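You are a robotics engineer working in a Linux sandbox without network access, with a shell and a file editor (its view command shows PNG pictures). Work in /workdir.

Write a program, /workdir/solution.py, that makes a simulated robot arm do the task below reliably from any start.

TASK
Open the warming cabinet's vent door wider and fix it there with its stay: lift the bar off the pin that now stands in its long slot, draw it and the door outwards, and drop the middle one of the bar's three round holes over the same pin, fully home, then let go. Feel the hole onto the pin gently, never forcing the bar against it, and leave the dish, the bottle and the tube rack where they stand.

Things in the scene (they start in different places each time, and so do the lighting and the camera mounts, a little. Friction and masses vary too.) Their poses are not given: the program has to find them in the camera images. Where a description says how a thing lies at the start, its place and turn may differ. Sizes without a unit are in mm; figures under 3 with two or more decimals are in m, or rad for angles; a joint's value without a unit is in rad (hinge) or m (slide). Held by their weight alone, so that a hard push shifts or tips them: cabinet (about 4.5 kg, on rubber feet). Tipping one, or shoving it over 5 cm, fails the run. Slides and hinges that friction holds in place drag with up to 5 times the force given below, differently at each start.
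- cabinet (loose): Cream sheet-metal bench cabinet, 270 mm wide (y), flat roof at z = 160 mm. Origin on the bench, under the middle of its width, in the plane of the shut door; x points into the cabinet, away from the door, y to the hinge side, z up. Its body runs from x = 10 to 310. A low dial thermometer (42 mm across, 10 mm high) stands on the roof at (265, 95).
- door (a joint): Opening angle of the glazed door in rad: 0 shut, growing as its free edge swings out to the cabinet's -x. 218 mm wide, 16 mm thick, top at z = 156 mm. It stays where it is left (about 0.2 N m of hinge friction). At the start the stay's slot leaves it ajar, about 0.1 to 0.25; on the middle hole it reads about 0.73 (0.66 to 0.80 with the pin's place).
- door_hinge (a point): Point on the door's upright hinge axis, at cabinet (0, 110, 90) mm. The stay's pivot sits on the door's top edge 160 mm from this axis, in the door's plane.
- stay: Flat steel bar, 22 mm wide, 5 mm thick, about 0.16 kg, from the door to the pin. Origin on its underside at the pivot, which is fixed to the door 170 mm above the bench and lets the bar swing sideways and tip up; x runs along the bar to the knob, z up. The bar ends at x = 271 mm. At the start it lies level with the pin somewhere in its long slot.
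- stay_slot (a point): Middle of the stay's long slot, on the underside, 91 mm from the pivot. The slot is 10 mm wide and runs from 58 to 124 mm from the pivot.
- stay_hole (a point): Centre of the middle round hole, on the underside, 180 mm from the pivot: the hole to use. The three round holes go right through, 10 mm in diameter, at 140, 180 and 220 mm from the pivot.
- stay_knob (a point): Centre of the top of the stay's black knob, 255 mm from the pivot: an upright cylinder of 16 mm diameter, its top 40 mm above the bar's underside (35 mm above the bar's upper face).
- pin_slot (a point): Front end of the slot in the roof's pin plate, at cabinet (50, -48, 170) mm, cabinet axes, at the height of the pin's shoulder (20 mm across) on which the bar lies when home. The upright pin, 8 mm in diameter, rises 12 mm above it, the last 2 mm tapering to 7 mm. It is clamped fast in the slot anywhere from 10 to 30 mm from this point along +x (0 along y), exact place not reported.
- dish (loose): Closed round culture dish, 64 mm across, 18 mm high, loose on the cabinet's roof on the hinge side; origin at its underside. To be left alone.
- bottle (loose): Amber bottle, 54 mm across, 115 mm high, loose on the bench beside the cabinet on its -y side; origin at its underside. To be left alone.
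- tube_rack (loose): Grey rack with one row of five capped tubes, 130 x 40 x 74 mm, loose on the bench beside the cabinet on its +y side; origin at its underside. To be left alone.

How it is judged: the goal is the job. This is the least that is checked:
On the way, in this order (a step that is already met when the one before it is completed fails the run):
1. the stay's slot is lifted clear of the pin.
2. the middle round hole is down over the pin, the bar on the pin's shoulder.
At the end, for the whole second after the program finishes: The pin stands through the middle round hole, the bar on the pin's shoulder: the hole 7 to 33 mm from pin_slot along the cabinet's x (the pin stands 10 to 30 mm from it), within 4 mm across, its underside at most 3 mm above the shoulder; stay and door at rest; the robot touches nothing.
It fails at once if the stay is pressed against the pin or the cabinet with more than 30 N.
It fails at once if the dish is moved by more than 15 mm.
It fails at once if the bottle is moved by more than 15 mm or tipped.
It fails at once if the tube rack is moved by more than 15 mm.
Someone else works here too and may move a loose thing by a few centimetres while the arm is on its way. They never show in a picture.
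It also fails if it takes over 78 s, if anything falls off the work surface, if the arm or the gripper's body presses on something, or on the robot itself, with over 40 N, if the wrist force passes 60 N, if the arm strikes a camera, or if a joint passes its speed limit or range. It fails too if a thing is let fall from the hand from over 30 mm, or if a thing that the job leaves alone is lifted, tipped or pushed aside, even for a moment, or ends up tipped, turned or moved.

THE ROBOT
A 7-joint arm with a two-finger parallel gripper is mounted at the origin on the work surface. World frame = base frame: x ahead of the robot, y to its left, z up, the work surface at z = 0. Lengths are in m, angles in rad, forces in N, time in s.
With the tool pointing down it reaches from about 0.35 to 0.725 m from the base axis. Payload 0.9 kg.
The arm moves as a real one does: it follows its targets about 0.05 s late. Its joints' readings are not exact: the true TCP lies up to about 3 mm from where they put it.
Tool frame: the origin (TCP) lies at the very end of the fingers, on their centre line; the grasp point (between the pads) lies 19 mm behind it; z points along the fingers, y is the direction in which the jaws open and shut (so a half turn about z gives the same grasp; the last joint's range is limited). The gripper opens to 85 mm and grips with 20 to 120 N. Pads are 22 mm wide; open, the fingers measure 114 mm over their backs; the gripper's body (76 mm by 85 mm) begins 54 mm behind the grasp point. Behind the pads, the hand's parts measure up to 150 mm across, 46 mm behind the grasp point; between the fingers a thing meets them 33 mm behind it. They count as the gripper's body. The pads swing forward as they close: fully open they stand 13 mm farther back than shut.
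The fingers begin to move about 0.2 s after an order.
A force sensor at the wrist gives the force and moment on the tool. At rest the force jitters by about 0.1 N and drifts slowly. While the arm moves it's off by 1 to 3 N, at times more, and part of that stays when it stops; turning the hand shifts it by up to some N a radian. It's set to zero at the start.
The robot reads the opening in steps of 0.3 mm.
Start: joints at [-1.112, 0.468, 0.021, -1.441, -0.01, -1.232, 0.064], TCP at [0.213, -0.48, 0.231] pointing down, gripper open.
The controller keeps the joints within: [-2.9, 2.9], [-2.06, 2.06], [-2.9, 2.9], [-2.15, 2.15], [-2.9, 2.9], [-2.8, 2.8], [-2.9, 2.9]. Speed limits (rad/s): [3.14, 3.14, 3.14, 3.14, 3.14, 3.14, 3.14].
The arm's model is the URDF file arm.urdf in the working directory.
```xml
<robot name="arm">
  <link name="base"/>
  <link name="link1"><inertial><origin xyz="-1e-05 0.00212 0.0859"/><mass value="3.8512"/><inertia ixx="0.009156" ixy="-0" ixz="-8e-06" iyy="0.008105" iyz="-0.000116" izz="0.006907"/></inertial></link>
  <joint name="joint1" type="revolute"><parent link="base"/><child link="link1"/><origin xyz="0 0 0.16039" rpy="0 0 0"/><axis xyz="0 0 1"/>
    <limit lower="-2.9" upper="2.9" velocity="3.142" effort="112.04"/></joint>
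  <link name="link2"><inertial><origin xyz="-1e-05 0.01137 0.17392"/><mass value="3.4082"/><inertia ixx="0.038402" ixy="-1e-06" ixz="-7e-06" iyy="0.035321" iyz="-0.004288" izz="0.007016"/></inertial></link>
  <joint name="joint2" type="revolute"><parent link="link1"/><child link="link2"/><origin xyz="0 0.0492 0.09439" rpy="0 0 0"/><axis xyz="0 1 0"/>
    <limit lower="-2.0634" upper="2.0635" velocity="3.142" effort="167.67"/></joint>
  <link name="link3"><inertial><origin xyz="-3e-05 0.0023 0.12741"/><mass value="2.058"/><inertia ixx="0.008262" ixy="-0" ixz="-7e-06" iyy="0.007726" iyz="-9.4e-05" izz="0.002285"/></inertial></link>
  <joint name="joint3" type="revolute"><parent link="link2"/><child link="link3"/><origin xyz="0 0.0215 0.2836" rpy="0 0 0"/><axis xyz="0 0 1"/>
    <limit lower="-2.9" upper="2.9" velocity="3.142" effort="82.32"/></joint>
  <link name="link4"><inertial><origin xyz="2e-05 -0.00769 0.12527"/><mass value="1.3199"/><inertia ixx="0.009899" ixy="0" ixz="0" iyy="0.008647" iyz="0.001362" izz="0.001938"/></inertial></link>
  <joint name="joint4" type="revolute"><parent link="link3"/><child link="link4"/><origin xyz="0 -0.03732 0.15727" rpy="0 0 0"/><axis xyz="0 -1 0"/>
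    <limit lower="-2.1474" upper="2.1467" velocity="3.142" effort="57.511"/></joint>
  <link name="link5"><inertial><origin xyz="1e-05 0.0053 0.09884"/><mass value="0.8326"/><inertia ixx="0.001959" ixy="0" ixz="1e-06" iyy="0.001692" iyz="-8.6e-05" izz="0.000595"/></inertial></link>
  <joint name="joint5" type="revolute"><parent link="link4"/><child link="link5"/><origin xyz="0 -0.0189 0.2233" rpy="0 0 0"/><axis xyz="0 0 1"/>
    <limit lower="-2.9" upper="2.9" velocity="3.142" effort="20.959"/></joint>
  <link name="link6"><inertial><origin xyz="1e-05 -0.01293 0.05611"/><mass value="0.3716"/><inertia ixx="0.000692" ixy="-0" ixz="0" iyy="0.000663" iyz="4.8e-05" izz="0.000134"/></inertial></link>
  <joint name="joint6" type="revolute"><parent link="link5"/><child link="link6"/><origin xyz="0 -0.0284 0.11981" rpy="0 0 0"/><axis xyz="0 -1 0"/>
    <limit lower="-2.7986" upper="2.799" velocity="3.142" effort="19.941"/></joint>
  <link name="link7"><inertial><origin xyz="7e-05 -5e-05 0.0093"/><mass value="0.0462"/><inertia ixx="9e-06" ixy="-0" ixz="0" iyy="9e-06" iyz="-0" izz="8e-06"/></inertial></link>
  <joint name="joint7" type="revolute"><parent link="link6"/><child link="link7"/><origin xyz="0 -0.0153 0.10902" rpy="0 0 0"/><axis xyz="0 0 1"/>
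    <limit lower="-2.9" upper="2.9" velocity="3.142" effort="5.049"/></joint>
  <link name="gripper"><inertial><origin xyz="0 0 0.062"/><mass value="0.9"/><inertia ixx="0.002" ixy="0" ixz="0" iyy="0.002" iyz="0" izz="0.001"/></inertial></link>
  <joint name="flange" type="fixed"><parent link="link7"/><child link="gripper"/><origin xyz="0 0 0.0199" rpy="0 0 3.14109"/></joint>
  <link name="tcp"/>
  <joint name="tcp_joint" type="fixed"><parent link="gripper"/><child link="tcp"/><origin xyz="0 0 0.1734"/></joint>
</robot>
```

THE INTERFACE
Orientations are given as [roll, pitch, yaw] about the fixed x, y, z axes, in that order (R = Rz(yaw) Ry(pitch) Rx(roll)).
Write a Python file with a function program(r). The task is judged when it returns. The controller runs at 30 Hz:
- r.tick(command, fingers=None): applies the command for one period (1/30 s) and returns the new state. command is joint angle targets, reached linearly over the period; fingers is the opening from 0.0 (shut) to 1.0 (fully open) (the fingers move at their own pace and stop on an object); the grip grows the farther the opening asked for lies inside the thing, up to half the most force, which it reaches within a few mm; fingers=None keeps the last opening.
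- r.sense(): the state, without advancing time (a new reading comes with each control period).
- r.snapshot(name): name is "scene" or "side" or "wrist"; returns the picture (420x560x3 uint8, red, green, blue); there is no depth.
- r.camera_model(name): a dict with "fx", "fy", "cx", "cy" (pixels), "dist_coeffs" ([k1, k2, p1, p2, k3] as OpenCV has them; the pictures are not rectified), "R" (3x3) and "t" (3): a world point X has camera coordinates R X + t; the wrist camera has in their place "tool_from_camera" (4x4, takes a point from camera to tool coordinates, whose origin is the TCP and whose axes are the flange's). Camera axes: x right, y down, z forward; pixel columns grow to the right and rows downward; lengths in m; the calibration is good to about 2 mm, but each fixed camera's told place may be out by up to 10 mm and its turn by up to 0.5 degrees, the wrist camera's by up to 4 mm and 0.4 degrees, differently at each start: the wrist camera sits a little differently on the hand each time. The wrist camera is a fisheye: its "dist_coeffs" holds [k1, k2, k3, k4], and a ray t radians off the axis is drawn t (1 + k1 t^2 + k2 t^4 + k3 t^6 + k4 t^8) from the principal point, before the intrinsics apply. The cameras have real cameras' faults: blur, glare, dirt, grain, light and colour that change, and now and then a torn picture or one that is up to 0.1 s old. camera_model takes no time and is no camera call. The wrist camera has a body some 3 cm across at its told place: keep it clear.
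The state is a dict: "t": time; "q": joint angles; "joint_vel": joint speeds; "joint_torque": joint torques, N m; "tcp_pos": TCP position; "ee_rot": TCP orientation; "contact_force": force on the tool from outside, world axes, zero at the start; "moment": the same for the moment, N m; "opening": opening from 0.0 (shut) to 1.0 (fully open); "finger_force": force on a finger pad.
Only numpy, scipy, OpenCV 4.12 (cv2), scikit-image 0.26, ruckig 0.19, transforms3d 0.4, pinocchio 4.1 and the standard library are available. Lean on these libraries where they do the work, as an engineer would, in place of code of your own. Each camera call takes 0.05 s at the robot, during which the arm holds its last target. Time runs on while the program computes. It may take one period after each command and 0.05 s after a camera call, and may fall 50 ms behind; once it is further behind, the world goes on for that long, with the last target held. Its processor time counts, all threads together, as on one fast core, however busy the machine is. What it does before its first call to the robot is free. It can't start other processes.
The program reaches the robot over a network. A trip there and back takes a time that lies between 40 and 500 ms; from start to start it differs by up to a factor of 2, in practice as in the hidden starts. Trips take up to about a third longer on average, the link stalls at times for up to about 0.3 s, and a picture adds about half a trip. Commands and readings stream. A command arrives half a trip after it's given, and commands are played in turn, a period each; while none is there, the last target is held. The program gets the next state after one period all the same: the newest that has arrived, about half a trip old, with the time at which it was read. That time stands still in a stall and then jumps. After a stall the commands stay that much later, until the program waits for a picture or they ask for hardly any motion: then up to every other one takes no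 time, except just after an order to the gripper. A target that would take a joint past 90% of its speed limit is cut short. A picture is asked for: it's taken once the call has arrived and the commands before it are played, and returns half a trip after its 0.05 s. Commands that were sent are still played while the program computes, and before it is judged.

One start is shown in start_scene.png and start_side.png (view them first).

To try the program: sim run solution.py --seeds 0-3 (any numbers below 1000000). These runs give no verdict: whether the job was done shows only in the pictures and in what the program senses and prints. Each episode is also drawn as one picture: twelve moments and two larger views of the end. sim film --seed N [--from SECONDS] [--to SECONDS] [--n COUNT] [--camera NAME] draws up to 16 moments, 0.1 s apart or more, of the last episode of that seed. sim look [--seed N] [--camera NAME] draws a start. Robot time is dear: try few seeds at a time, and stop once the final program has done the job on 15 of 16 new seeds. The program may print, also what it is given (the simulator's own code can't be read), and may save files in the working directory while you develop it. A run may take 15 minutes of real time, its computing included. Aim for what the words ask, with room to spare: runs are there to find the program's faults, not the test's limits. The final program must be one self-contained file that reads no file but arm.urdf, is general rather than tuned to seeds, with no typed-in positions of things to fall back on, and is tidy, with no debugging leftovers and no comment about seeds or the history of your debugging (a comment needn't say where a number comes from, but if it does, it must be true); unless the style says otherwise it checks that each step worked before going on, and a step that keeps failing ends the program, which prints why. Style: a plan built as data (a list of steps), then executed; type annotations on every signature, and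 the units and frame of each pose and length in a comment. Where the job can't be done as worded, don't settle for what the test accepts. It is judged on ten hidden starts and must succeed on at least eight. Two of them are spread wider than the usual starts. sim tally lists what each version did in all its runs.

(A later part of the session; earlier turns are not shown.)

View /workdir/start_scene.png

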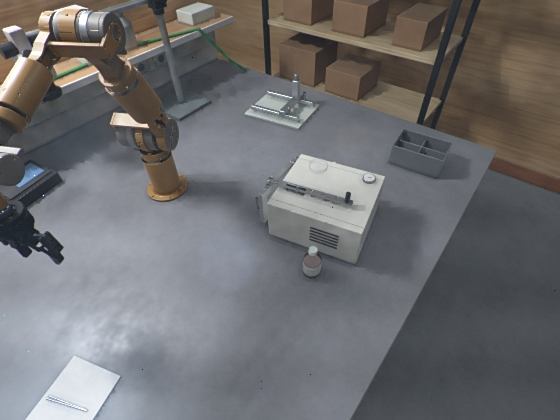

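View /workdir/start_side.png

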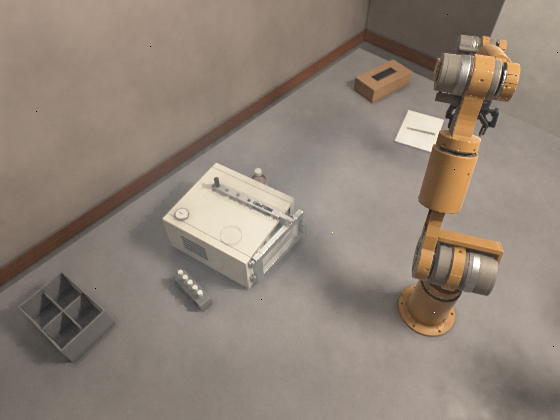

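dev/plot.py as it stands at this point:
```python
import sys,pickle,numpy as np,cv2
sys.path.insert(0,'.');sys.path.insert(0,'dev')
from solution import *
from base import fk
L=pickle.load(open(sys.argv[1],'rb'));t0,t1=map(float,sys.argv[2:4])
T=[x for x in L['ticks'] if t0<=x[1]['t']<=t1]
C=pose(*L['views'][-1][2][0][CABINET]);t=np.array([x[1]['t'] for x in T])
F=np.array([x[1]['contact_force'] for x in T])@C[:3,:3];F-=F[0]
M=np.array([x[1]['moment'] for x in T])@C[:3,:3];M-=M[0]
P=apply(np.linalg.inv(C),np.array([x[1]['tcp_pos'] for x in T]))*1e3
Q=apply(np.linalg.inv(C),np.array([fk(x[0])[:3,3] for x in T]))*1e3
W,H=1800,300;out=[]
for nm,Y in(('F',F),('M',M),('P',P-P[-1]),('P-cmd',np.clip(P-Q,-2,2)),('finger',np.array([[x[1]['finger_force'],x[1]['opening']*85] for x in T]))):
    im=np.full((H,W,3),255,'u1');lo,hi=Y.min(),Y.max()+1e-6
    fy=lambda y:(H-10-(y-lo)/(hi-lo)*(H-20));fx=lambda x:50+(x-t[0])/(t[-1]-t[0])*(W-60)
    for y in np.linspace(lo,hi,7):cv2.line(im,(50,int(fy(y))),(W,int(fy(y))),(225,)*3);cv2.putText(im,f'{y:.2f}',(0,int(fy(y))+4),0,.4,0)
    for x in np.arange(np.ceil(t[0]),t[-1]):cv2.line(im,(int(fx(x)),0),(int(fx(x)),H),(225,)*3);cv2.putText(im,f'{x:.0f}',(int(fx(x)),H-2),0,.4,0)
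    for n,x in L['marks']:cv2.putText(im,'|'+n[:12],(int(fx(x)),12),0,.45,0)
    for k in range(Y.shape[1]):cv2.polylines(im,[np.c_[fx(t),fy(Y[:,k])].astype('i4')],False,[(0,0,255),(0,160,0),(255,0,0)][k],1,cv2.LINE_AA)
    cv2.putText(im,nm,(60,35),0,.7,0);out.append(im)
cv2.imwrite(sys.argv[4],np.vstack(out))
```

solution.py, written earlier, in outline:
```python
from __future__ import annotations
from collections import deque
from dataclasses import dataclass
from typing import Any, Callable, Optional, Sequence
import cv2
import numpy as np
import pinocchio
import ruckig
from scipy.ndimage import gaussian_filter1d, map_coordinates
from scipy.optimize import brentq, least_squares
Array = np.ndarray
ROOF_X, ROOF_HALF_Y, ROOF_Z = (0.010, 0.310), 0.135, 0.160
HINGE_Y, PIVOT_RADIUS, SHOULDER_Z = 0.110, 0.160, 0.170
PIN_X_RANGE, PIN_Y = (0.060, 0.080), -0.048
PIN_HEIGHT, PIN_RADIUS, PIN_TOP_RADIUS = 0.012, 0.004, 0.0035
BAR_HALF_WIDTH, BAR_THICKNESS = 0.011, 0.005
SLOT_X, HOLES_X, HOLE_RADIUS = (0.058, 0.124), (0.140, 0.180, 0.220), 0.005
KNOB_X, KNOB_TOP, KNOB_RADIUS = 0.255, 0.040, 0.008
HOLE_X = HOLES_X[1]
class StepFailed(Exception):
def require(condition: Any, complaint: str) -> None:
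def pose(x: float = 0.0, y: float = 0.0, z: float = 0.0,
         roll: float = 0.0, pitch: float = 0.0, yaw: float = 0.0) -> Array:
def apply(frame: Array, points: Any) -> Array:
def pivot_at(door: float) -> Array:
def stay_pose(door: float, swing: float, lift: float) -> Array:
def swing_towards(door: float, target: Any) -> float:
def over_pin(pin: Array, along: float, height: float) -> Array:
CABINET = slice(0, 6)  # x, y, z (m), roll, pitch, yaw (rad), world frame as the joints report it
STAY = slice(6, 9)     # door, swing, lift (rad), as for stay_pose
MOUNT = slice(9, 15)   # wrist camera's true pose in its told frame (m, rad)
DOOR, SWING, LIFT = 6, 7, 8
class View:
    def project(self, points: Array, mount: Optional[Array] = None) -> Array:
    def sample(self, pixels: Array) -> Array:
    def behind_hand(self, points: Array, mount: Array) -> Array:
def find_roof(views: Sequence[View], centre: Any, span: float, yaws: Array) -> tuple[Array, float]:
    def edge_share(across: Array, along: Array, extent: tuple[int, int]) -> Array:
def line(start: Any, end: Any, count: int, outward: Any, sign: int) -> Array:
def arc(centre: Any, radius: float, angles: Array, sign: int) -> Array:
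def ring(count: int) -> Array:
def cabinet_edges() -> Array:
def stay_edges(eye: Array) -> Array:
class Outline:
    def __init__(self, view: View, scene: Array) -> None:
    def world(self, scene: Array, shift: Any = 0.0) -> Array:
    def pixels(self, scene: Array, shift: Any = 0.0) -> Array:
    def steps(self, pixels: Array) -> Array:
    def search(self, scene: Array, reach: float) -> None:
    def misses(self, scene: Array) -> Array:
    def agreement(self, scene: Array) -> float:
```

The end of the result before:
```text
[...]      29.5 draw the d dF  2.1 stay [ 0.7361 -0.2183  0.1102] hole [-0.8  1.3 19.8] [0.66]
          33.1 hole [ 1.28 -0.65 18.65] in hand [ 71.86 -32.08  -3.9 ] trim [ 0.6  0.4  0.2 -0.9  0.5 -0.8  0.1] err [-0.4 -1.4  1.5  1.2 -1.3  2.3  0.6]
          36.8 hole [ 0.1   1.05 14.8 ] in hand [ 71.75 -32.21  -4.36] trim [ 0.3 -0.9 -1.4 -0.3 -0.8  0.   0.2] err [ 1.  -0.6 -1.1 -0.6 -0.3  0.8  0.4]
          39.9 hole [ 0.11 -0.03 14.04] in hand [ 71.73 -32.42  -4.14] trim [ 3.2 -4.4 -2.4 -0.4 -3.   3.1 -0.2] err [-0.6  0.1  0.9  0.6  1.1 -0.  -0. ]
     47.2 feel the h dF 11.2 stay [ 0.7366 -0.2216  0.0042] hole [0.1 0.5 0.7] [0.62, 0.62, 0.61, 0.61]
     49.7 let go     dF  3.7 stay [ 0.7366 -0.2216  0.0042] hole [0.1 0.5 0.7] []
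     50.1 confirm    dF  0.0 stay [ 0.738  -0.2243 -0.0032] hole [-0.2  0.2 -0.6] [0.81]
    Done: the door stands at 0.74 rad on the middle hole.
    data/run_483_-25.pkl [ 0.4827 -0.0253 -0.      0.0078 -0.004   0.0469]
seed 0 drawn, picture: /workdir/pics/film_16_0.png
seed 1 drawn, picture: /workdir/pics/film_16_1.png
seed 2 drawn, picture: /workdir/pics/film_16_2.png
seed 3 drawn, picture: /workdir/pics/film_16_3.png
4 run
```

```bash
cd /workdir; python3 dev/plot.py data/run_444_53.pkl 31 54 m.png; python3 dev/plot.py data/run_449_-127.pkl 14 50 m3.png
```

View /workdir/m.png

View /workdir/m3.png

View /workdir/pics/film_16_1.png

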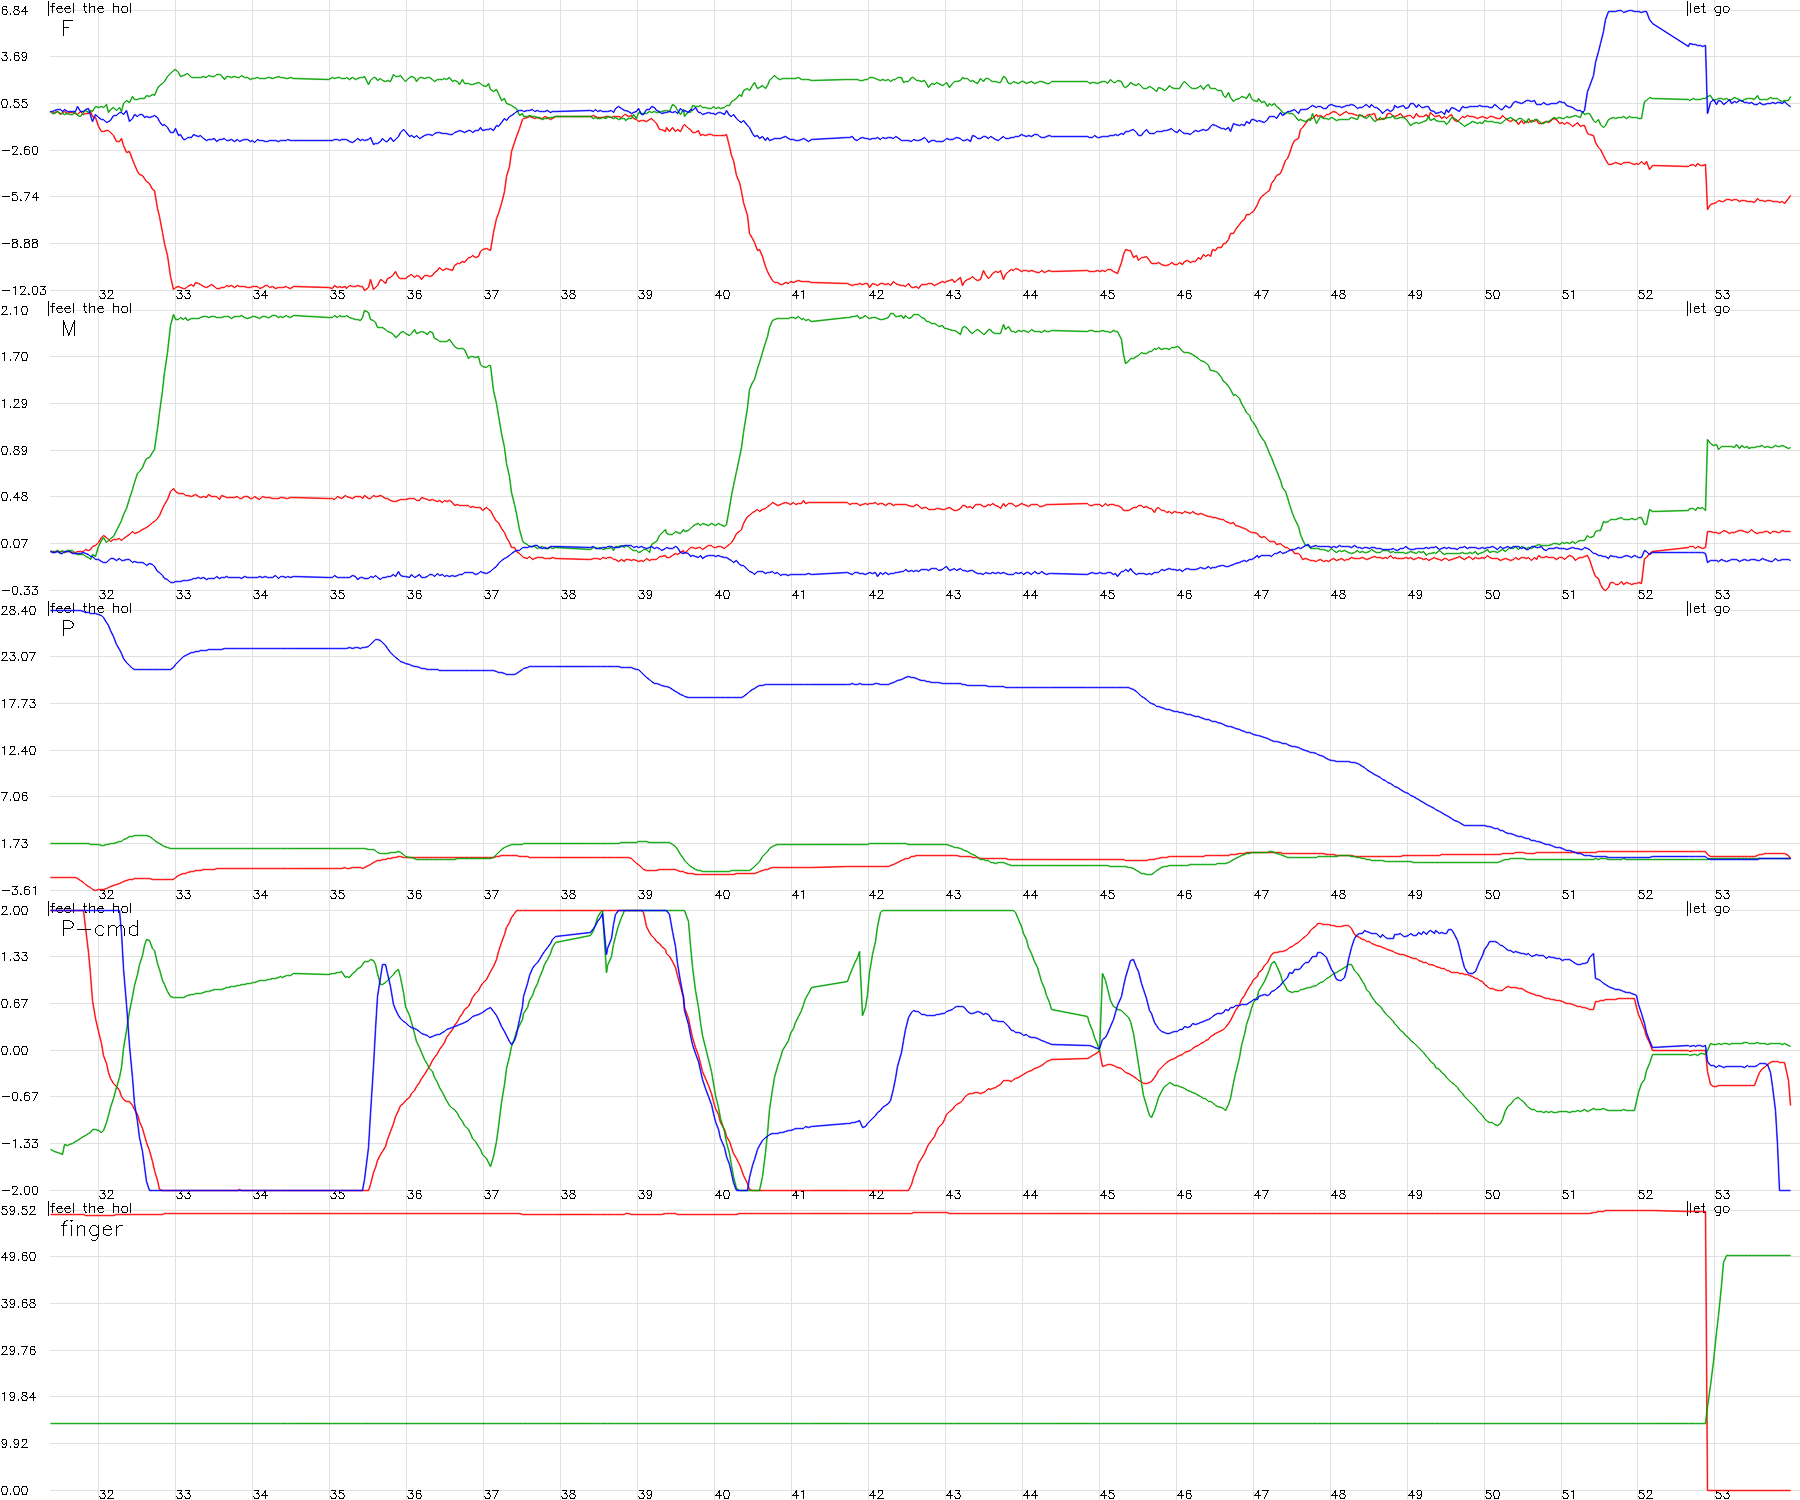

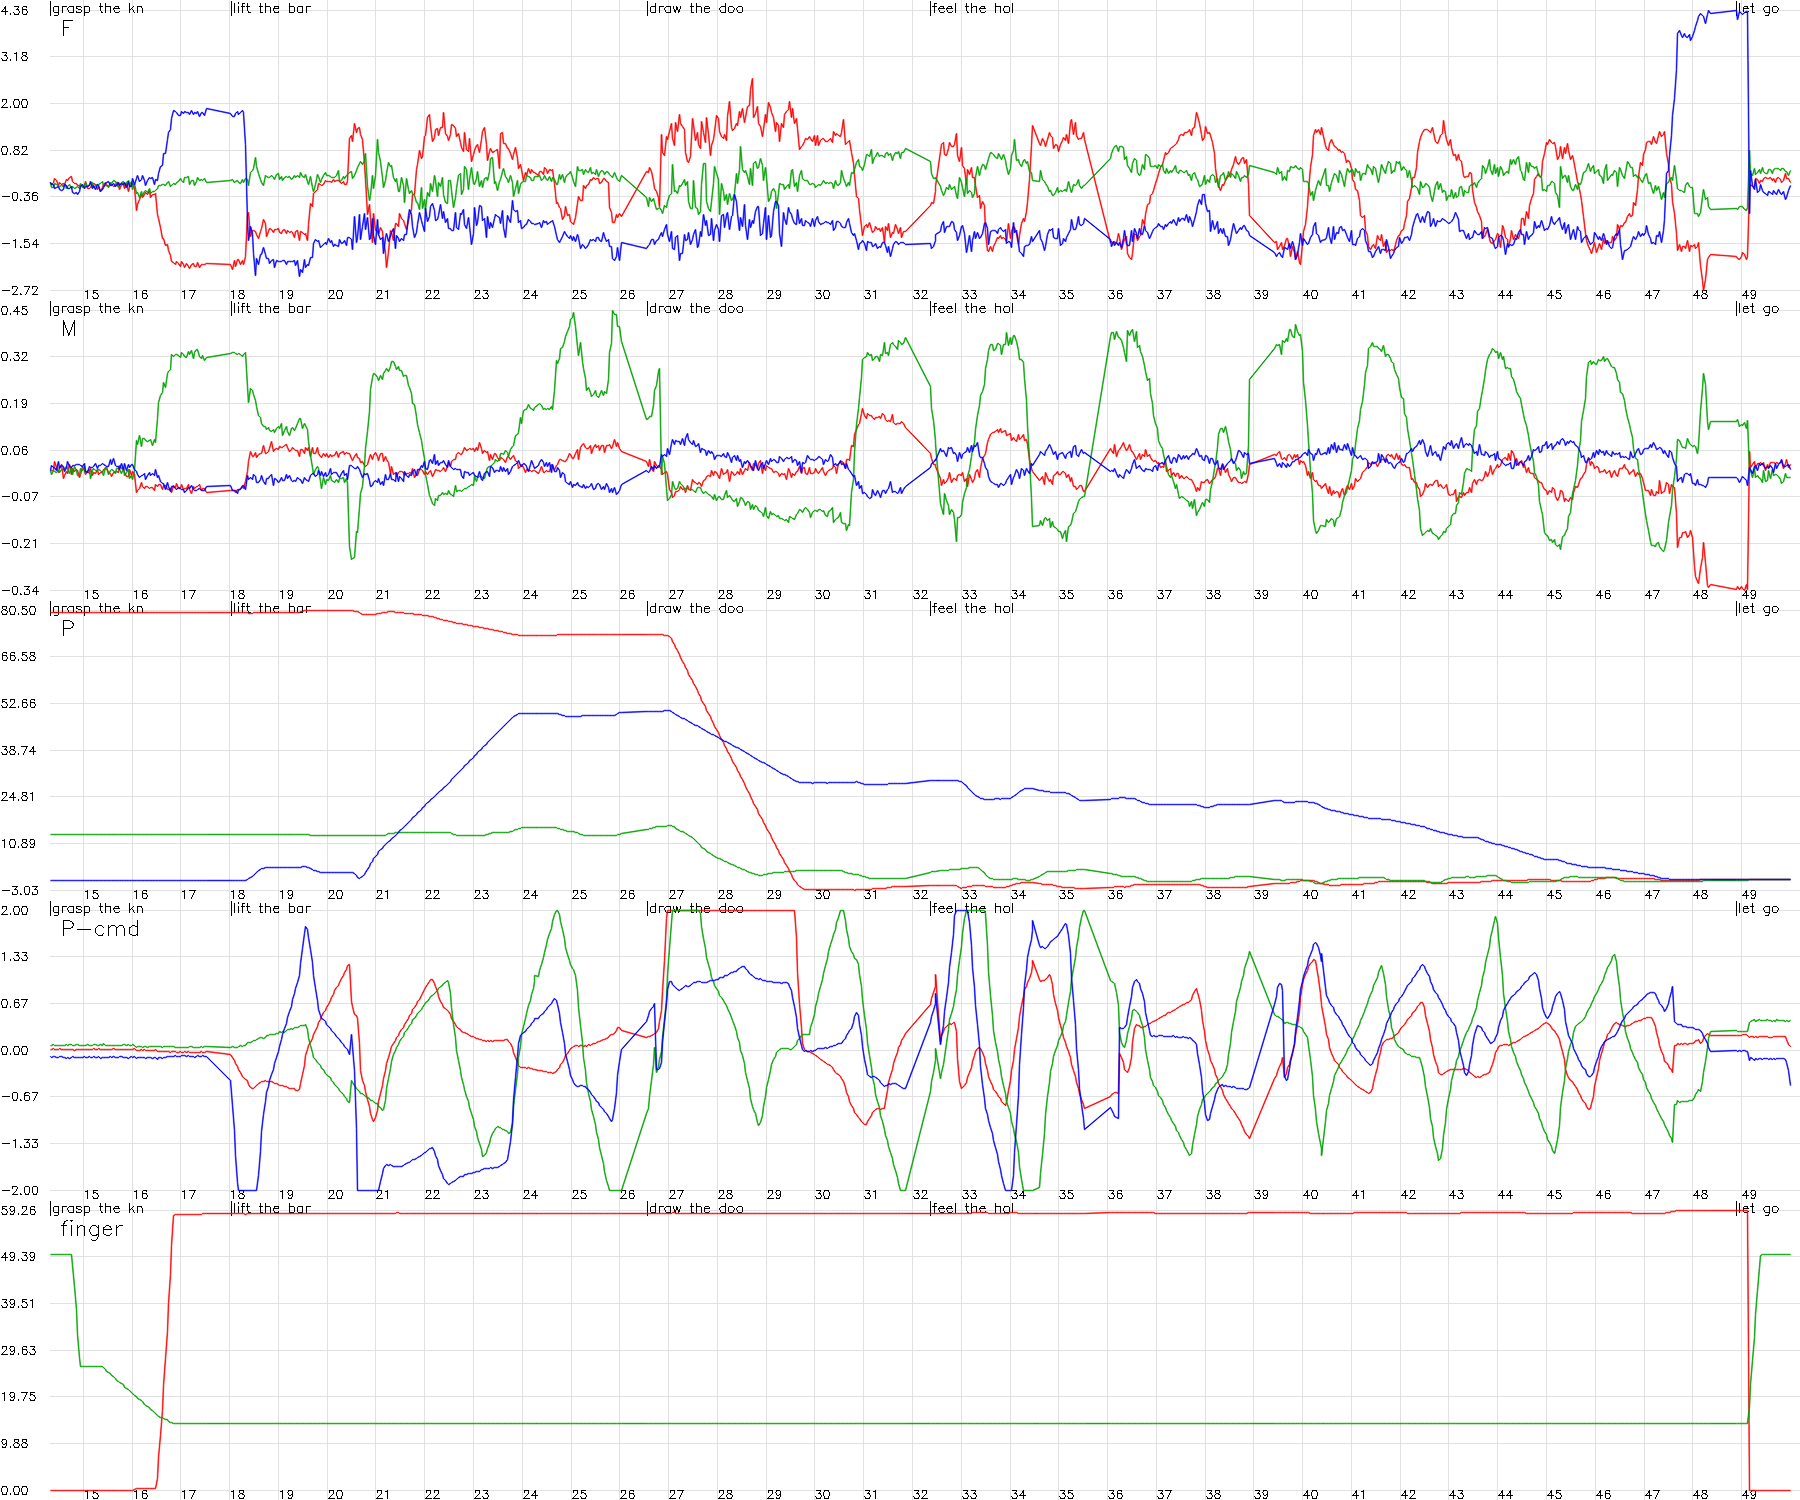

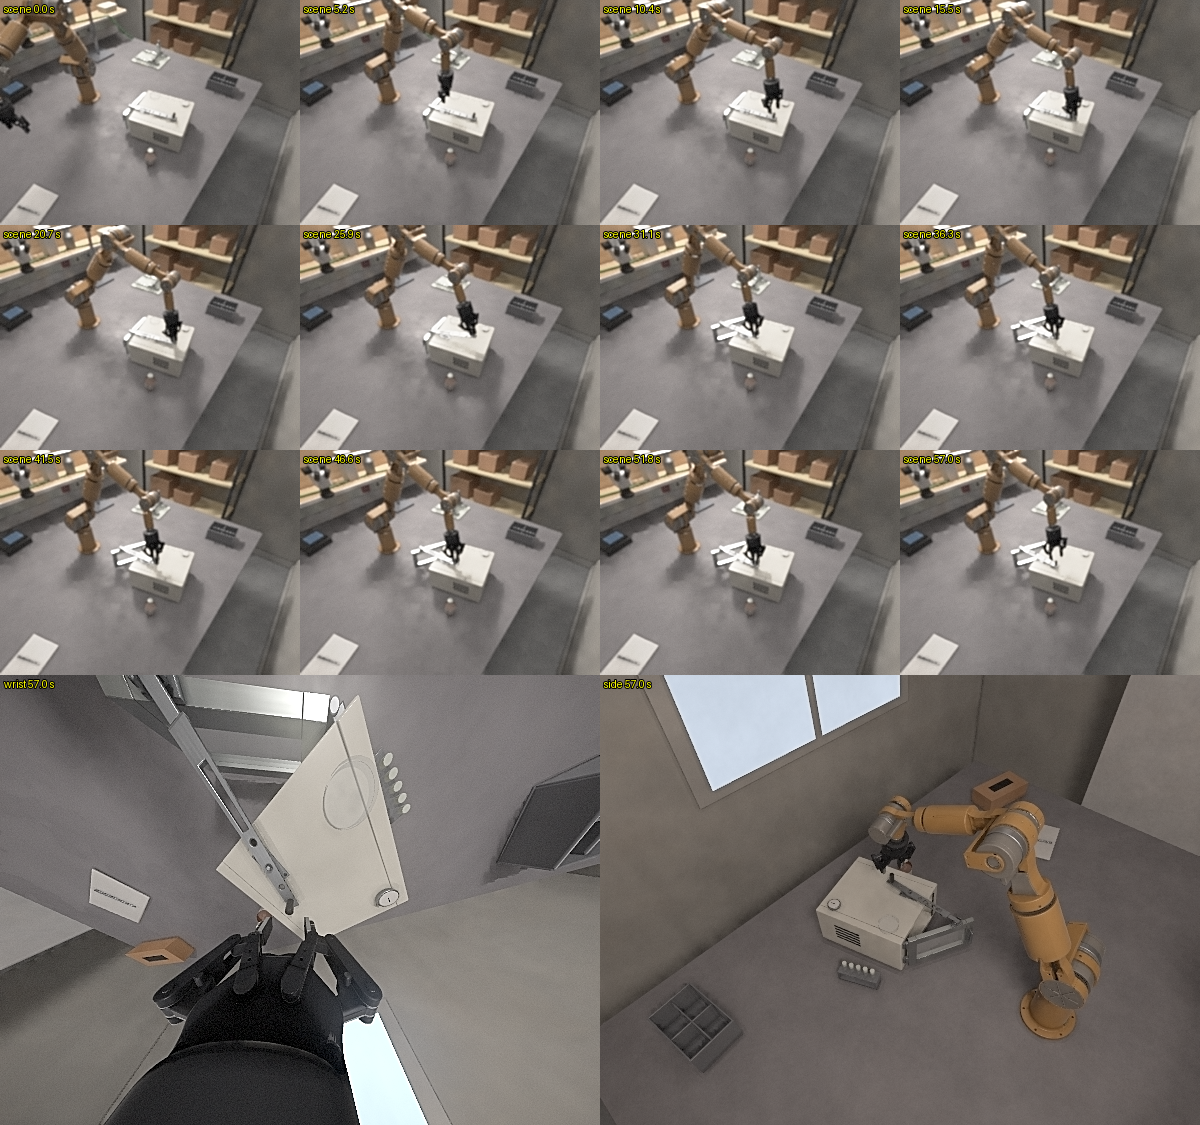

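```bash
cd /workdir; cat > dev/j1.py <<'E'
import numpy as np
def run(K,dz,leak,inner,D=5,delay=3,v=0,step=1.5,T=7):
    q=0;I=-D/2;trim=0;cq=[0]*delay;tg=[0]*4;out=[];dt=1/30
    for k in range(int(T*30)):
        t=step*min(1,k/30)+v*k*dt;tg.append(t);cq.append(t+trim);c=cq[-delay]
        for _ in range(4):
            u=c-q+I
            if abs(u)>D/2:q+=(u-np.sign(u)*D/2)*dt/4/.035
            if inner:I+=5*(c-q)*dt/4
        e=tg[-4]-q;ex=e-np.clip(e,-dz,dz)
        trim+=dt*(K*ex-leak*trim);out.append(e)
    o=np.abs(out);return o[90:].max()
for K,dz,leak in[(0,0,0),(2.5,0,0),(1.5,0,0),(2.5,.3,0),(2.5,.5,0),(1.5,.3,0),(2.5,.3,.2),(2.5,0,.3),(2.5,0,.6),(4,.5,.2),(1.5,0,.2)]:
    print(K,dz,leak,' active',[round(run(K,dz,leak,1,step=s,v=v,delay=4),2) for s,v in((.7,0),(2,0),(0,1),(0,10))],' frozen',[round(run(K,dz,leak,0,step=s,v=v,delay=4),2) for s,v in((.7,0),(2,0),(0,1),(0,10))])
E
python3 dev/j1.py; python3 - <<'E'
import pickle,sys,numpy as np
sys.path.insert(0,'/workdir');from solution import *
np.set_printoptions(precision=2,suppress=True,linewidth=220)
for f in('460_-68','444_53','449_-127','483_-25'):
    L=pickle.load(open(f'/workdir/data/run_{f}.pkl','rb'));print(f)
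    P=np.array([apply(pose(*o[0][CABINET]),L['pin']) for t,v,o,a in L['views'] if t>14])*1e3;print((P-P[-2]).T)
E
```

```text
0 0 0  active [np.float64(0.0), np.float64(0.0), np.float64(0.01), np.float64(0.1)]  frozen [np.float64(0.7), np.float64(2.0), np.float64(5.02), np.float64(5.17)]
2.5 0 0  active [np.float64(0.84), np.float64(0.88), np.float64(0.18), np.float64(0.0)]  frozen [np.float64(0.7), np.float64(0.0), np.float64(0.01), np.float64(0.0)]
1.5 0 0  active [np.float64(0.62), np.float64(0.56), np.float64(0.06), np.float64(0.03)]  frozen [np.float64(0.7), np.float64(0.18), np.float64(0.47), np.float64(0.04)]
2.5 0.3 0  active [np.float64(0.57), np.float64(0.62), np.float64(0.31), np.float64(0.3)]  frozen [np.float64(0.7), np.float64(0.3), np.float64(0.33), np.float64(0.3)]
2.5 0.5 0  active [np.float64(0.35), np.float64(0.71), np.float64(0.5), np.float64(0.5)]  frozen [np.float64(0.7), np.float64(0.5), np.float64(0.57), np.float64(0.5)]
1.5 0.3 0  active [np.float64(0.42), np.float64(0.59), np.float64(0.33), np.float64(0.32)]  frozen [np.float64(0.7), np.float64(0.55), np.float64(1.0), np.float64(0.34)]
2.5 0.3 0.2  active [np.float64(0.51), np.float64(0.53), np.float64(0.28), np.float64(0.27)]  frozen [np.float64(0.7), np.float64(0.65), np.float64(0.68), np.float64(0.66)]
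2.5 0 0.3  active [np.float64(0.71), np.float64(0.76), np.float64(0.09), np.float64(0.01)]  frozen [np.float64(0.7), np.float64(0.54), np.float64(0.54), np.float64(0.55)]
2.5 0 0.6  active [np.float64(0.58), np.float64(0.64), np.float64(0.02), np.float64(0.02)]  frozen [np.float64(0.7), np.float64(0.97), np.float64(0.97), np.float64(1.0)]
4 0.5 0.2  active [np.float64(0.42), np.float64(0.62), np.float64(0.42), np.float64(0.41)]  frozen [np.float64(0.7), np.float64(0.63), np.float64(0.72), np.float64(0.72)]
1.5 0 0.2  active [np.float64(0.55), np.float64(0.5), np.float64(0.04), np.float64(0.03)]  frozen [np.float64(0.7), np.float64(0.7), np.float64(0.95), np.float64(0.63)]
460_-68
[[-0.35 -0.58 -0.11 -0.25 -0.19  0.    0.03]
 [ 0.21  0.58  0.39  0.15  0.14  0.    0.1 ]
 [-0.12 -0.24 -0.1  -0.09 -0.01  0.   -0.2 ]]
444_53
[[-0.85 -0.87 -0.63 -0.21 -0.06 -0.11  0.02  0.02  0.   -0.11]
 [ 0.41  0.36  0.6   0.24  0.16  0.06  0.02  0.03  0.    0.23]
 [-0.03 -0.06 -0.25 -0.1  -0.05 -0.09 -0.05 -0.07  0.   -0.41]]
449_-127
[[-0.36 -0.71 -0.6  -0.17  0.37  0.05  0.33  0.    0.03]
 [ 0.38  0.48  0.56  0.7   0.87 -0.53 -0.54  0.    0.09]
 [-0.17 -0.34 -0.22 -0.45  0.61  0.33  0.33  0.   -0.48]]
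483_-25
[[-1.02 -1.02 -0.11  0.13 -0.06  0.08  0.   -0.05]
 [ 0.72  1.35  0.29  1.12 -0.09  0.14  0.    0.44]
 [ 0.12 -0.29 -0.11 -0.61  0.26 -0.01  0.   -0.5 ]]
```

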